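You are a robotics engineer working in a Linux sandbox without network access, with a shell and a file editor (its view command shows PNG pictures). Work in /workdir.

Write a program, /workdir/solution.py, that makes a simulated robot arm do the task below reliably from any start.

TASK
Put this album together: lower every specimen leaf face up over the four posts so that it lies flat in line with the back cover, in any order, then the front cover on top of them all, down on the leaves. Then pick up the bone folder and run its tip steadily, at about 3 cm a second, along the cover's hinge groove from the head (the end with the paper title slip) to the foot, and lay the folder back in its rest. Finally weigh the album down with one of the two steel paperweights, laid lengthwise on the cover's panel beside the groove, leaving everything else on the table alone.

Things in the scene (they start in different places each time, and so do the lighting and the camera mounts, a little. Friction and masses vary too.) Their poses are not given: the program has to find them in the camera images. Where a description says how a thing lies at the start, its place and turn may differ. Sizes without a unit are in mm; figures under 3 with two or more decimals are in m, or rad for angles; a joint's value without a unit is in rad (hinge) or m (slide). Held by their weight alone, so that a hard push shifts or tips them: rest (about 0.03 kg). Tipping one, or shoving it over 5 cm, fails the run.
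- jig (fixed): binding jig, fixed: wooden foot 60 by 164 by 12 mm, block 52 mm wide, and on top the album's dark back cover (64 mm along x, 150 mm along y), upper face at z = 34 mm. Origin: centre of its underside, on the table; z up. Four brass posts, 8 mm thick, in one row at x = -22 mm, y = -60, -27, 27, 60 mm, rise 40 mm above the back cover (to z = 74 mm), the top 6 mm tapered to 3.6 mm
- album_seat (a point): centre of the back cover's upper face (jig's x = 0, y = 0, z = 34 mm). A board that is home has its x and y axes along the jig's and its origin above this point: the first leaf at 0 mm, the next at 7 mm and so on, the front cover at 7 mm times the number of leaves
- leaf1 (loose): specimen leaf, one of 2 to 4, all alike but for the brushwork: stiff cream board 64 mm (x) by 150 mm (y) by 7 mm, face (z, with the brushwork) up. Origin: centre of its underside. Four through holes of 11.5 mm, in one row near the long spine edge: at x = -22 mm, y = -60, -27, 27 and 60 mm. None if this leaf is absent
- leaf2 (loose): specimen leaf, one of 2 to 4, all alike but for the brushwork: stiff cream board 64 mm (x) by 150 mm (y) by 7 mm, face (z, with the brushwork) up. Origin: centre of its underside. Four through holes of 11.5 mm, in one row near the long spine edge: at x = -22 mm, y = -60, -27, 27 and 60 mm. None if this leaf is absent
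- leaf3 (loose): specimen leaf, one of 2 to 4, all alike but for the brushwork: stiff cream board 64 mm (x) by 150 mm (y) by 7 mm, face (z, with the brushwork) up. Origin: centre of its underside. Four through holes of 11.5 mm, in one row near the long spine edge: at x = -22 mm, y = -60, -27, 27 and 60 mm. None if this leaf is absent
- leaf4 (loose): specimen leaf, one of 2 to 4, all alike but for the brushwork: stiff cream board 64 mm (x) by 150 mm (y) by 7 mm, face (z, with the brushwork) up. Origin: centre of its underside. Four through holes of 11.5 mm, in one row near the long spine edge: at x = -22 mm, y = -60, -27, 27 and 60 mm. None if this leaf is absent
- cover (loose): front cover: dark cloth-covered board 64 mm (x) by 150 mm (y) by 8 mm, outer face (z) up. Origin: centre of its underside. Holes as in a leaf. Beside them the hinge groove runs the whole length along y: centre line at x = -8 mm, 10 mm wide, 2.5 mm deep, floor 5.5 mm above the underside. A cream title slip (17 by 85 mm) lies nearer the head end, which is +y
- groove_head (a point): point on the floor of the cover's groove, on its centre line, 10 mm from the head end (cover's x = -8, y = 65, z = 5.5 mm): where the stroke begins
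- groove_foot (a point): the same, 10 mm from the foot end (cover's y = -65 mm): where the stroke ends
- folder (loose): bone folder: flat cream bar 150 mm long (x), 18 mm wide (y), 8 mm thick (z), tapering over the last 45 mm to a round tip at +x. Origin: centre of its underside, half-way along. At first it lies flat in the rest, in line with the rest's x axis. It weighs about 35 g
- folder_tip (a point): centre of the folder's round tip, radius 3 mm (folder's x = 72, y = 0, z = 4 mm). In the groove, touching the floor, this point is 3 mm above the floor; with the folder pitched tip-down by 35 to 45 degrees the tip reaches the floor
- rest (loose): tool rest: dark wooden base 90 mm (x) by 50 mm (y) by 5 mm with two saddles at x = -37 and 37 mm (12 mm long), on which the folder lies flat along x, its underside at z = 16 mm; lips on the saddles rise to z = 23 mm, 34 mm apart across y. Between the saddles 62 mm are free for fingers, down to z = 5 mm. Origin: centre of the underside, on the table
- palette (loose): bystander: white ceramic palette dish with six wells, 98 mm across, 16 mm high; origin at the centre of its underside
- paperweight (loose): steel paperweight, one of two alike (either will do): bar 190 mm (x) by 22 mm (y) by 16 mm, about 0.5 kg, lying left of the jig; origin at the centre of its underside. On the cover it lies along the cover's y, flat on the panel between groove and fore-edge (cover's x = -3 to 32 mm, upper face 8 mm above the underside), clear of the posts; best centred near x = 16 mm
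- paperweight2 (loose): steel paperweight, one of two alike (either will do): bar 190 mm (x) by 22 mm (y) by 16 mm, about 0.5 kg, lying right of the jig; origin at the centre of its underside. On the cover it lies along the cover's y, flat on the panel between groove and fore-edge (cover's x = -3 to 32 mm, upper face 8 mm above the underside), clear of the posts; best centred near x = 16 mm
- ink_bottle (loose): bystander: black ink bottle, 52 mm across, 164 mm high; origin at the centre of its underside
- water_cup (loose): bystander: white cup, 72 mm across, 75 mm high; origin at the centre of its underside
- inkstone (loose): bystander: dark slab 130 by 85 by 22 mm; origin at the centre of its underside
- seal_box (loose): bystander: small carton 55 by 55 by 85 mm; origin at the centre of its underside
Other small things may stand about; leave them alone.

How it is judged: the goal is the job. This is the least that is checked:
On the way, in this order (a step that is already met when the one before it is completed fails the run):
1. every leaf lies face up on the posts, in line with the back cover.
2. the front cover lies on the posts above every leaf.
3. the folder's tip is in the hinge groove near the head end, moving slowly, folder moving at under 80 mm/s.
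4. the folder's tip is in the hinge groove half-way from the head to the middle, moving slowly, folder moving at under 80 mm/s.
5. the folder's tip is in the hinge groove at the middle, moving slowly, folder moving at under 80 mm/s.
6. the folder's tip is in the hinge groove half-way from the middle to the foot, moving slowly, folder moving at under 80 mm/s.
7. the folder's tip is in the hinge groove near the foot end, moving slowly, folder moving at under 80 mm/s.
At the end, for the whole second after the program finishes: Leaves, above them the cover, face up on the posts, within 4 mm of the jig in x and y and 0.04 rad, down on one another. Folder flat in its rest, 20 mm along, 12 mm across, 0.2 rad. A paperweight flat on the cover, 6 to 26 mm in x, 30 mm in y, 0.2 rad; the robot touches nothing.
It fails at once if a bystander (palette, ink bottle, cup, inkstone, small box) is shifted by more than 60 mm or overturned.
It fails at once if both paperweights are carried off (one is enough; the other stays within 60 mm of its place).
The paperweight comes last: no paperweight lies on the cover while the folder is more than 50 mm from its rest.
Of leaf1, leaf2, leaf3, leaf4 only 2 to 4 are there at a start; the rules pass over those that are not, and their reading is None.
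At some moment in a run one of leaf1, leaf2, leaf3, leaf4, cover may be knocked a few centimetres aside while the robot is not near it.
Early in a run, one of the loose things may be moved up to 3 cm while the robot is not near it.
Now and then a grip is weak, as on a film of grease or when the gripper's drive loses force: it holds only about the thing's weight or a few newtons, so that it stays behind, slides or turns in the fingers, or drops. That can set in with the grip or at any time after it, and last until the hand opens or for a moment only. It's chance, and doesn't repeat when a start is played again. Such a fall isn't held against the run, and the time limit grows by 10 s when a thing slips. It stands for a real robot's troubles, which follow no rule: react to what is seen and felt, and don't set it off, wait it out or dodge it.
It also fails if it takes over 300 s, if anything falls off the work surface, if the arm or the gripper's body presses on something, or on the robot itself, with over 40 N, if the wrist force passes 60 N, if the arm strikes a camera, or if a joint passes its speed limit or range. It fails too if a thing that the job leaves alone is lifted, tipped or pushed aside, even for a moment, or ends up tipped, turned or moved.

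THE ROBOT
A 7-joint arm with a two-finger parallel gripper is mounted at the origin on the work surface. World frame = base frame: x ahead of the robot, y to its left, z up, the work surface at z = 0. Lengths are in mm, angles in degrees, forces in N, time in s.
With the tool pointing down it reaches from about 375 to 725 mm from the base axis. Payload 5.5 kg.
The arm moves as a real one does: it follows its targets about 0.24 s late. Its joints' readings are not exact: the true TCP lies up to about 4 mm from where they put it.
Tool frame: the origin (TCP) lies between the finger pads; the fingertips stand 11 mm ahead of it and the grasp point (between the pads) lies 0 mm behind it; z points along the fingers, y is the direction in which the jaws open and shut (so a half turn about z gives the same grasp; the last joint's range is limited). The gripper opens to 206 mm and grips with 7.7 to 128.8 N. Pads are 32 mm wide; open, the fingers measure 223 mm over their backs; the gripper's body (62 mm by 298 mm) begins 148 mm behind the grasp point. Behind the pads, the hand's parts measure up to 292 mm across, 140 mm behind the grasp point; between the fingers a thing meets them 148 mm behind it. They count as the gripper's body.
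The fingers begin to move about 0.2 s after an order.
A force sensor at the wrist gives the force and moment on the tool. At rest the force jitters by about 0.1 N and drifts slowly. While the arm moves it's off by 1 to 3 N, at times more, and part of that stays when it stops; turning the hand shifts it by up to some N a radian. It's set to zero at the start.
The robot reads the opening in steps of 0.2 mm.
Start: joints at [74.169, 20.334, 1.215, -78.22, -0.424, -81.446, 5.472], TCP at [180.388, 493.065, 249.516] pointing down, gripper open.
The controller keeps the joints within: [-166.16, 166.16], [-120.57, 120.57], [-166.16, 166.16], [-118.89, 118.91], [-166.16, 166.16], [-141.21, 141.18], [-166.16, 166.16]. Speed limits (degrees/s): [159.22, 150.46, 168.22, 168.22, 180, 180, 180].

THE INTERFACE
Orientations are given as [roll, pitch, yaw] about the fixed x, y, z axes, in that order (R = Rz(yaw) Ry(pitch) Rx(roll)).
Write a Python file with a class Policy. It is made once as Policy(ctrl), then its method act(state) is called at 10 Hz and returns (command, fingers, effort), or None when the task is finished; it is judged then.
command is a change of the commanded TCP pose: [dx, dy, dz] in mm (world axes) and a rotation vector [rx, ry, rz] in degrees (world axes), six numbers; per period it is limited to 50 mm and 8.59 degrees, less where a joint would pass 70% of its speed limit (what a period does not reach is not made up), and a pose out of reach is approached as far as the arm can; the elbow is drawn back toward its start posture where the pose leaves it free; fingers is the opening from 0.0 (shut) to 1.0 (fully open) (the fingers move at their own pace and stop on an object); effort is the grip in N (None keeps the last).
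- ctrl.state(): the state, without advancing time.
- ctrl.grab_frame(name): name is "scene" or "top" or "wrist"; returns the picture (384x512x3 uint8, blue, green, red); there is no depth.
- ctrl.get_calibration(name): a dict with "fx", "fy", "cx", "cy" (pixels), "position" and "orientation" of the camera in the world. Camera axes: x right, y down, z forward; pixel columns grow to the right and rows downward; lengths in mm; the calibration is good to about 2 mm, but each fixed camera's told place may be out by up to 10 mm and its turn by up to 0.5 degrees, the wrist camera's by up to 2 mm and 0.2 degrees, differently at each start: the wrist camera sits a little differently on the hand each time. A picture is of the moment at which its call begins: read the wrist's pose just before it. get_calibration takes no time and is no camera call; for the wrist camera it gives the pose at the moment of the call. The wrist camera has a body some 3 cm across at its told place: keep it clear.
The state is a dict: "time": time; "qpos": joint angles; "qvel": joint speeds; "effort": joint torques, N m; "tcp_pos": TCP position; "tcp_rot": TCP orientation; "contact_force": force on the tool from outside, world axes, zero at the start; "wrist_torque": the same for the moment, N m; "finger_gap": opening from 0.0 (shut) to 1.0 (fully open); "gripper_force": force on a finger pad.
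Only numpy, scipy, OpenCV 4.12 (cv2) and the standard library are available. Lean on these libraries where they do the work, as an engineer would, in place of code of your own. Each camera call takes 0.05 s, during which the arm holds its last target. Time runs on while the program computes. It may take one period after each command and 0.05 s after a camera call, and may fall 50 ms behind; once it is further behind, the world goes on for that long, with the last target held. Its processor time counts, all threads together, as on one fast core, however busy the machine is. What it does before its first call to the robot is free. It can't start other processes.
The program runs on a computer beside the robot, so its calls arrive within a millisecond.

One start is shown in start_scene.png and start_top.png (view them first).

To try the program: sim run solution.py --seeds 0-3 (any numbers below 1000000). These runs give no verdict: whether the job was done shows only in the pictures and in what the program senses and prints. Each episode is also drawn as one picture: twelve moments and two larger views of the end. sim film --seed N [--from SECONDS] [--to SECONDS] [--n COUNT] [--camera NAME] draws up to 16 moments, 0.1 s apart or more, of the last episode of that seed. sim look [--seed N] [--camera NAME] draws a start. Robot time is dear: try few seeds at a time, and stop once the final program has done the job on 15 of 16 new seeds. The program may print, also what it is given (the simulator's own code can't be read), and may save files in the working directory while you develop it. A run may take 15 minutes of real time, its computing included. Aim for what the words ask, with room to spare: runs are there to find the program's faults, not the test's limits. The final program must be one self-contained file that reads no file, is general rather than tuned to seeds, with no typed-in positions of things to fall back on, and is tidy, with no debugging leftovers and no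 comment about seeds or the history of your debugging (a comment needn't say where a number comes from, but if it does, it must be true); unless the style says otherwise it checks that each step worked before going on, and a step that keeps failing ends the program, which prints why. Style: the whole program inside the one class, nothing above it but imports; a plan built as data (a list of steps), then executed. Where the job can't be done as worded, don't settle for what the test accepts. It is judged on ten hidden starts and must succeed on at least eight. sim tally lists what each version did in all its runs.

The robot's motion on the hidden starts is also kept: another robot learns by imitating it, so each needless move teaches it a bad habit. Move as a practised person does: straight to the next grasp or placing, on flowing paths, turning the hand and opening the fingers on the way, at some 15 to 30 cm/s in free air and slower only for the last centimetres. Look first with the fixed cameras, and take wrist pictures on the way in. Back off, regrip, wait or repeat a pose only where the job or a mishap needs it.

View /workdir/start_scene.png

View /workdir/start_top.png

```bash
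cd /workdir; ls -la; sim --help; sim run --help; sim film --help; sim look --help; nproc; python3 -c "import cv2,scipy,numpy;print(cv2.__version__,scipy.__version__,numpy.__version__)"
```

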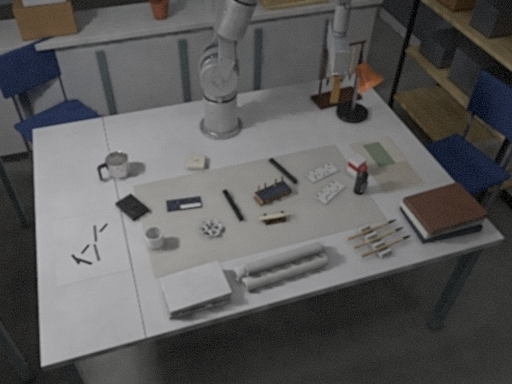

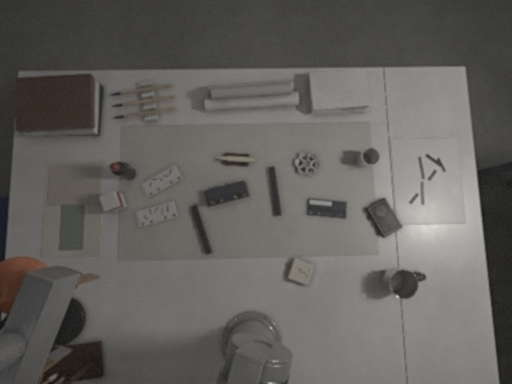

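```text
total 516
drwxr-xr-x  3 agent agent   4096 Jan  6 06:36 .
drwxr-xr-x 23 root  root    4096 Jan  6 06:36 ..
drwxr-xr-x  2 agent agent   4096 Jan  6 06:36 pics
-rw-r--r--  1 agent agent 285252 Jan  1  1970 start_scene.png
-rw-r--r--  1 agent agent 226624 Jan  1  1970 start_top.png
usage: sim [-h] {run,look,film,tally} ...

positional arguments:
  {run,look,film,tally}

options:
  -h, --help            show this help message and exit
usage: sim run [-h] [--seeds SEEDS] [--film] program

positional arguments:
  program

options:
  -h, --help     show this help message and exit
  --seeds SEEDS
  --film
usage: sim film [-h] [--seed SEED] [--from START] [--to STOP] [--n N]
                [--camera CAMERA]

options:
  -h, --help       show this help message and exit
  --seed SEED
  --from START
  --to STOP
  --n N
  --camera CAMERA
usage: sim look [-h] [--seed SEED] [--camera CAMERA]

options:
  -h, --help       show this help message and exit
  --seed SEED
  --camera CAMERA
4
4.12.0 1.16.1 2.3.5
```

```bash
cd /workdir; ls pics; for s in 0 1 2 3; do sim look --seed $s --camera top; done; sim look --seed 0 --camera wrist; sim look --seed 0; ls pics; sim tally
```

```text
picture: /workdir/pics/look_1.png
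picture: /workdir/pics/look_2.png
picture: /workdir/pics/look_3.png
picture: /workdir/pics/look_4.png
picture: /workdir/pics/look_5.png
picture: /workdir/pics/look_6.png
look_1.png
look_2.png
look_3.png
look_4.png
look_5.png
look_6.png
no runs yet
```

```bash
cd /workdir; python3 -c "
import cv2,numpy as np
ims=[cv2.imread(f'pics/look_{i}.png') for i in range(1,7)]
print([i.shape for i in ims])
c=[cv2.resize(i[100:300,70:440],None,fx=2.6,fy=2.6,interpolation=cv2.INTER_CUBIC) for i in ims[:4]]
cv2.imwrite('m.png',np.vstack([np.hstack(c[:2]),np.hstack(c[2:])]))
"
```

View /workdir/m.png

View /workdir/pics/look_5.png

```text
[(384, 512, 3), (384, 512, 3), (384, 512, 3), (384, 512, 3), (384, 512, 3), (384, 512, 3)]
```

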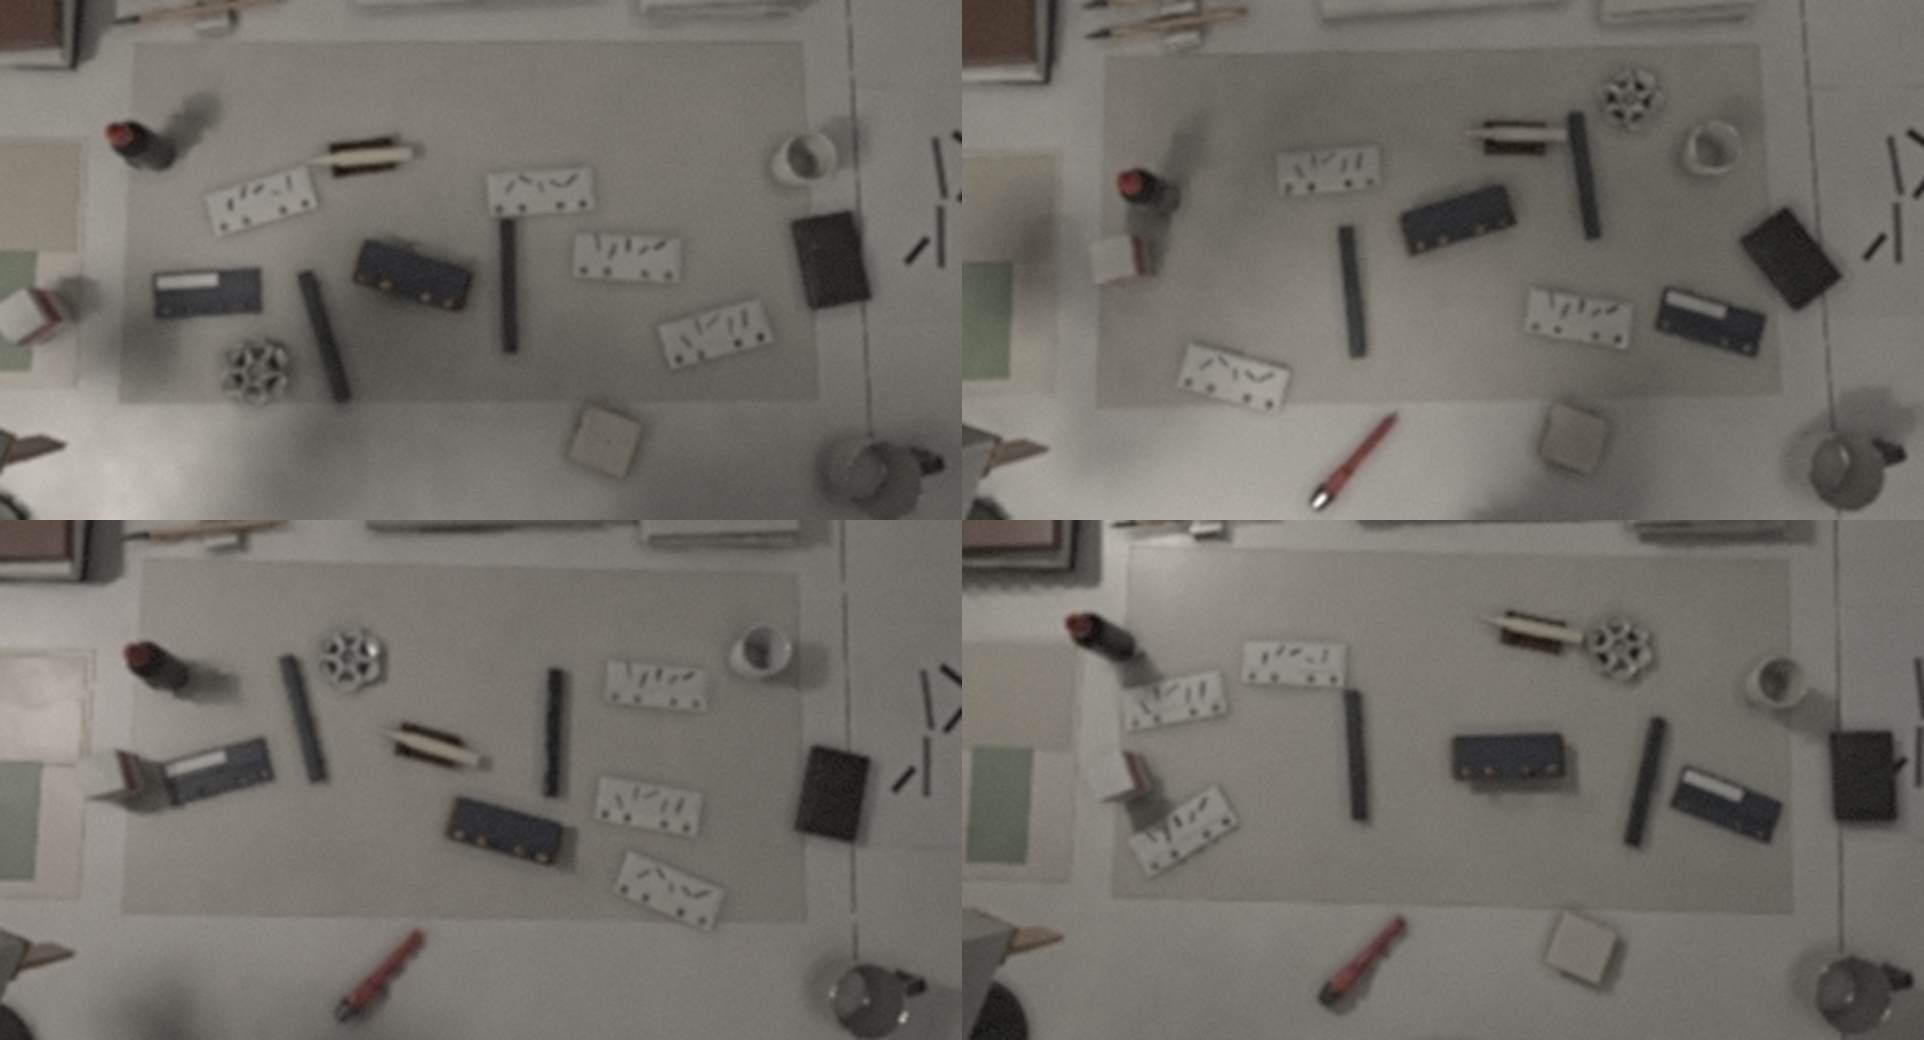

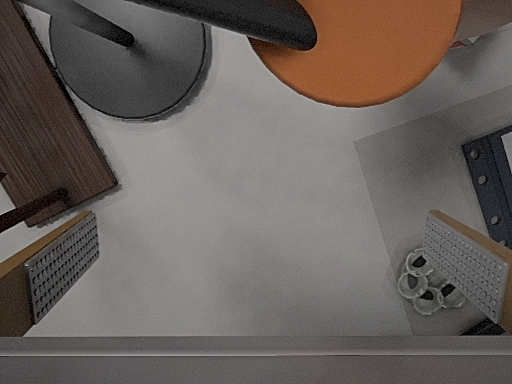

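```bash
cd /workdir; mkdir -p d; cat > probe.py <<'E'
import numpy as np, cv2, pickle, time
class Policy:
    def __init__(s,ctrl):
        s.c=ctrl
        st=ctrl.state(); print(st)
        d={'st':st}
        for n in('top','scene','wrist'):
            d[n]=(ctrl.get_calibration(n),ctrl.grab_frame(n)); print(n,d[n][0])
        d['top2']=[ctrl.grab_frame('top') for _ in range(3)]
        pickle.dump(d,open('d/p%d.pkl'%int(time.time()*1000),'wb'))
    def act(s,st):
        print(st['time']); return None
E
sim run probe.py --seeds 0; ls d pics
```

```text
seed 0: ran (1.6 s)
  peaks (forces smoothed over 0.04 s; joint_speed as a share of its limit): {'wrist_N': 0.03, 'joint_speed': 0.0}
  printed:
    {'time': 0.0, 'qpos': array([ 74.16899513,  20.34974394,   1.21869347, -78.26204361,
            -0.42015093, -81.44708715,   5.47248284]), 'qvel': array([-0.05233876, -0.0192083 , -0.03862047, -0.00410251,  0.01198884,
            0.13516626,  0.01181998]), 'effort': array([-4.39357194e-02, -6.37707998e+01, -3.53865634e+00,  2.88934848e+01,
           -2.12792591e+00,  6.39826836e-02,  4.24313109e-02]), 'tcp_pos': array([180.22365485, 492.69779916, 249.10305348]), 'tcp_rot': array([-1.79996874e+02,  5.49604126e-02,  6.99020519e+01]), 'contact_force': array([0., 0., 0.]), 'wrist_torque': array([-0.00294334, -0.00190386, -0.00442725]), 'gripper_force': 0.0, 'finger_gap': 0.9996303501945526}
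    top {'fx': 320.56323018460193, 'fy': 320.56323018460193, 'cx': 256.0795028745786, 'cy': 189.15389935443028, 'position': array([ 421.99936161,  -18.20695754, 1189.09595606]), 'orientation': array([-1.74109916e+02, -9.65606757e-02, -9.05835764e+01])}
    scene {'fx': 502.7799465489354, 'fy': 502.7799465489354, 'cx': 250.81022794025088, 'cy': 191.61958809161186, 'position': array([1955.06534167, -532.52225302, 1578.44438757]), 'orientation': array([-134.78924899,   -0.35067622,   69.91724441])}
    wrist {'fx': 421.90279768309455, 'fy': 421.90279768309455, 'cx': 248.87588247221362, 'cy': 193.34963615565374, 'position': array([201.80023144, 574.59933638, 494.54126548]), 'orientation': array([ 1.66968901e+02,  1.84399298e-03, -2.01697544e+01])}
    0.3
1 run
d:
p1799217415017.pkl

pics:
look_1.png
look_2.png
look_3.png
look_4.png
look_5.png
look_6.png
```

```bash
cd /workdir; mkdir -p looks; for s in $(seq 0 39); do f=$(sim look --seed $s --camera top | awk '{print $2}'); cp $f looks/t$s.png; done; python3 -c "
import cv2,numpy as np
for k in range(2):
  ims=[cv2.imread(f'looks/t{i}.png') for i in range(4+k*15,19+k*15)]
  c=[cv2.resize(np.clip(i[105:295,75:435]*1.4,0,255).astype('uint8'),None,fx=1.8,fy=1.8,interpolation=cv2.INTER_CUBIC) for i in ims]
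  cv2.imwrite(f'm{k}.png',np.vstack([np.hstack(c[3*j:3*j+3]) for j in range(5)]))
"; sim tally
```

View /workdir/m0.png

View /workdir/m1.png

```text
version 1, probe.py: 1 runs, on seeds 0; peak wrist force 0 N, highest fall 0 mm, largest shift of a thing to be left alone 0 mm
The program as it stands hasn't run.
```

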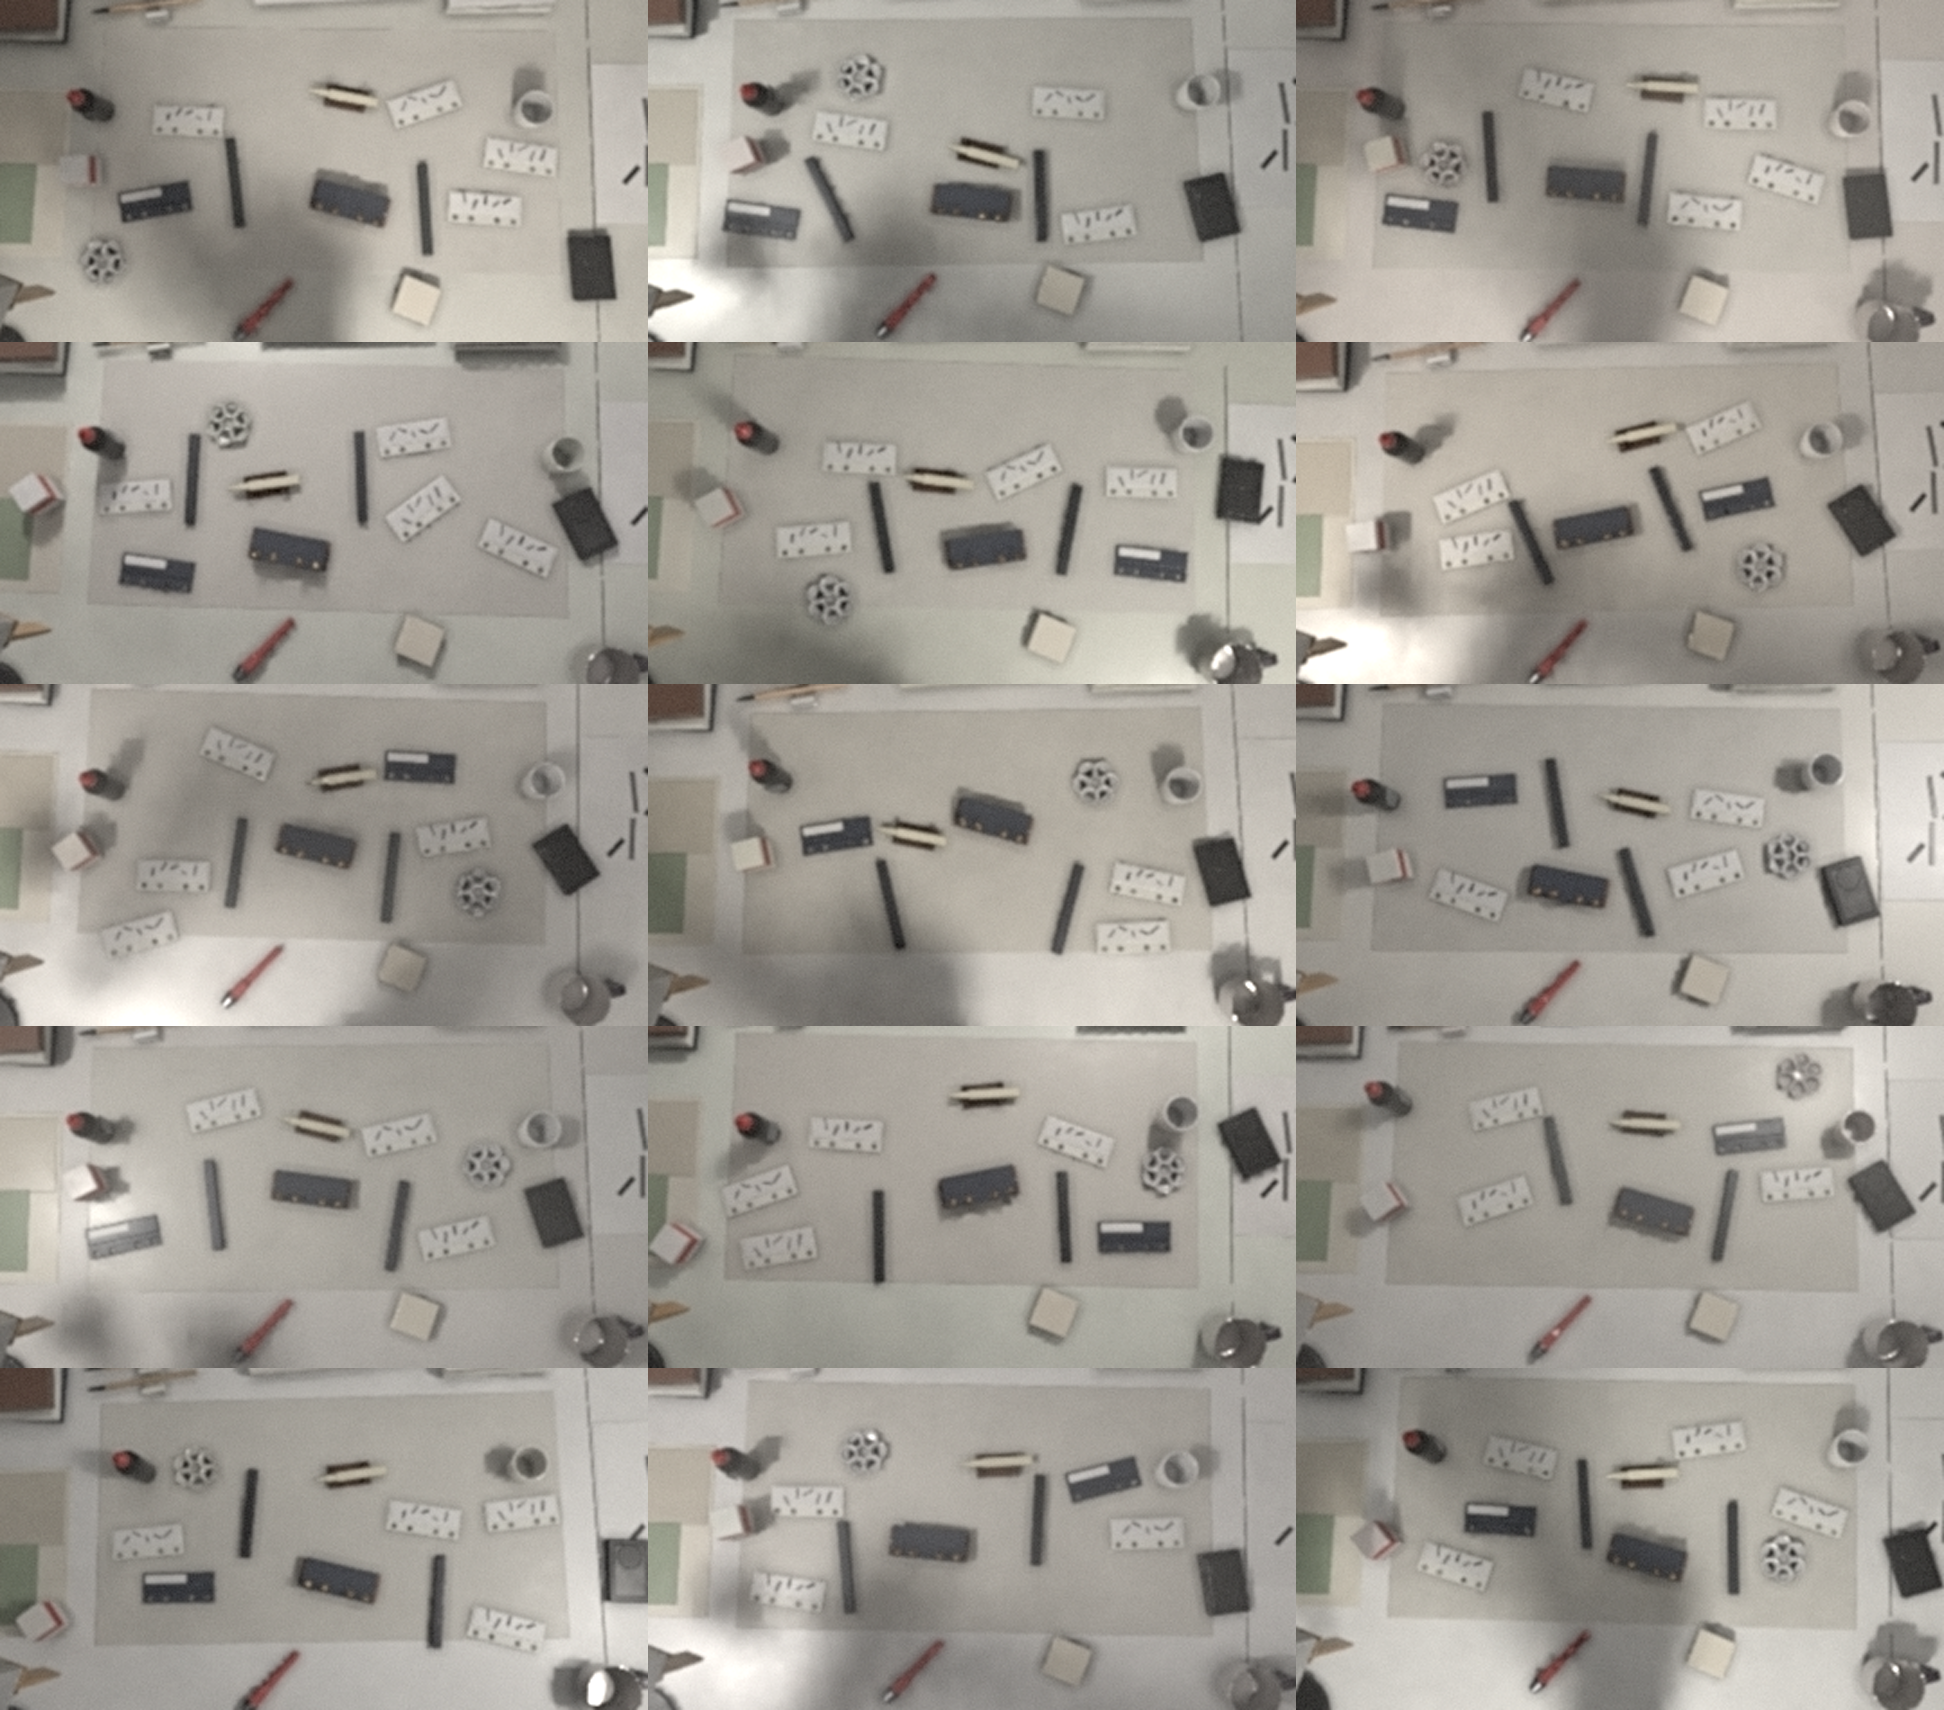

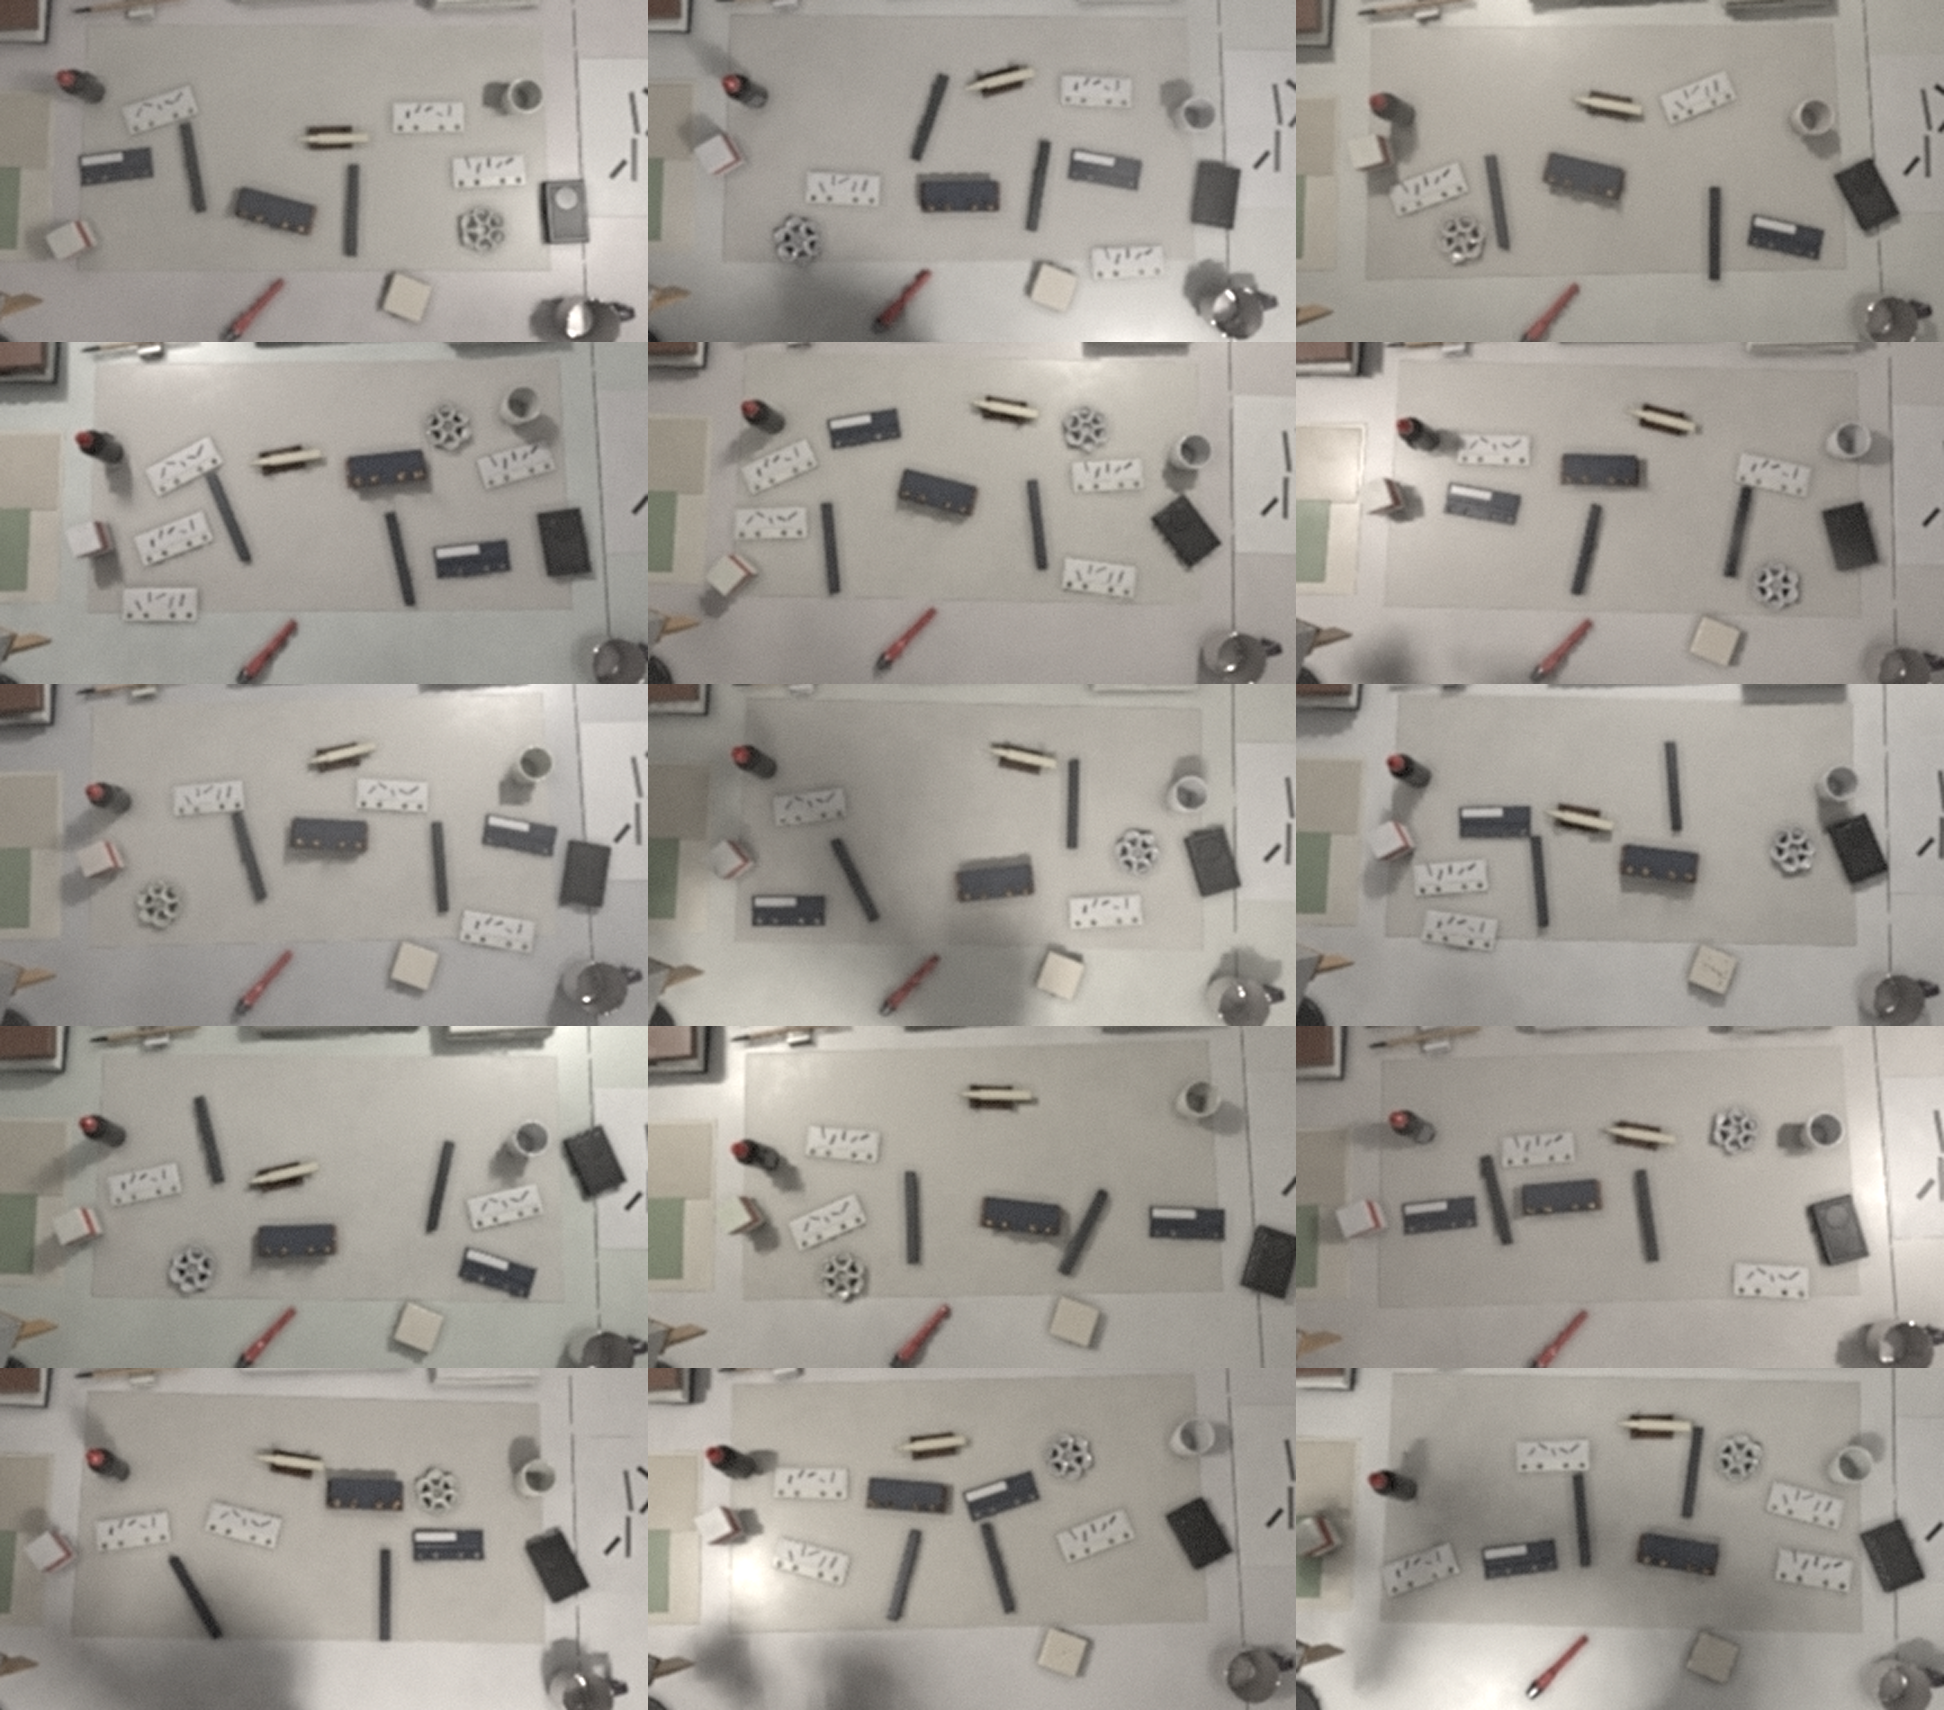

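```bash
cd /workdir; cat > util.py <<'E'
import numpy as np, cv2, pickle, glob
from scipy.spatial.transform import Rotation as Rot
def RM(o): return Rot.from_euler('xyz',o,degrees=True).as_matrix()
def proj(c,P):
    q=(np.asarray(P,float)-c['position'])@RM(c['orientation'])
    return np.stack([c['fx']*q[...,0]/q[...,2]+c['cx'],c['fy']*q[...,1]/q[...,2]+c['cy']],-1)
def rect(c,im,z,x0,x1,y0,y1,s):
    X,Y=np.meshgrid(np.arange(x1,x0,-s),np.arange(y1,y0,-s),indexing='ij')
    uv=proj(c,np.stack([X,Y,X*0+z],-1)).astype('f4')
    return cv2.remap(im,uv[...,0],uv[...,1],cv2.INTER_CUBIC)
E
python3 -c "
from util import *
d=pickle.load(open(glob.glob('d/p*.pkl')[0],'rb'))
c,im=d['top']
a=np.mean([im]+d['top2'],0); print('noise',np.std(im.astype(float)-d['top2'][0])/1.41)
r=rect(c,(a*1.4).clip(0,255).astype('uint8'),7,100,1000,-900,900,1)
for x in range(200,1000,100): cv2.line(r,(0,1000-x),(1800,1000-x),(0,255,0),1); cv2.putText(r,str(x),(0,1000-x),0,.6,(0,0,255))
for y in range(-800,900,100): cv2.line(r,(900-y,0),(900-y,900),(0,255,0),1); cv2.putText(r,str(y),(900-y,20),0,.6,(0,0,255))
cv2.imwrite('m.png',r)
"
```

View /workdir/m.png

```text
noise 1.6460567056893207
```

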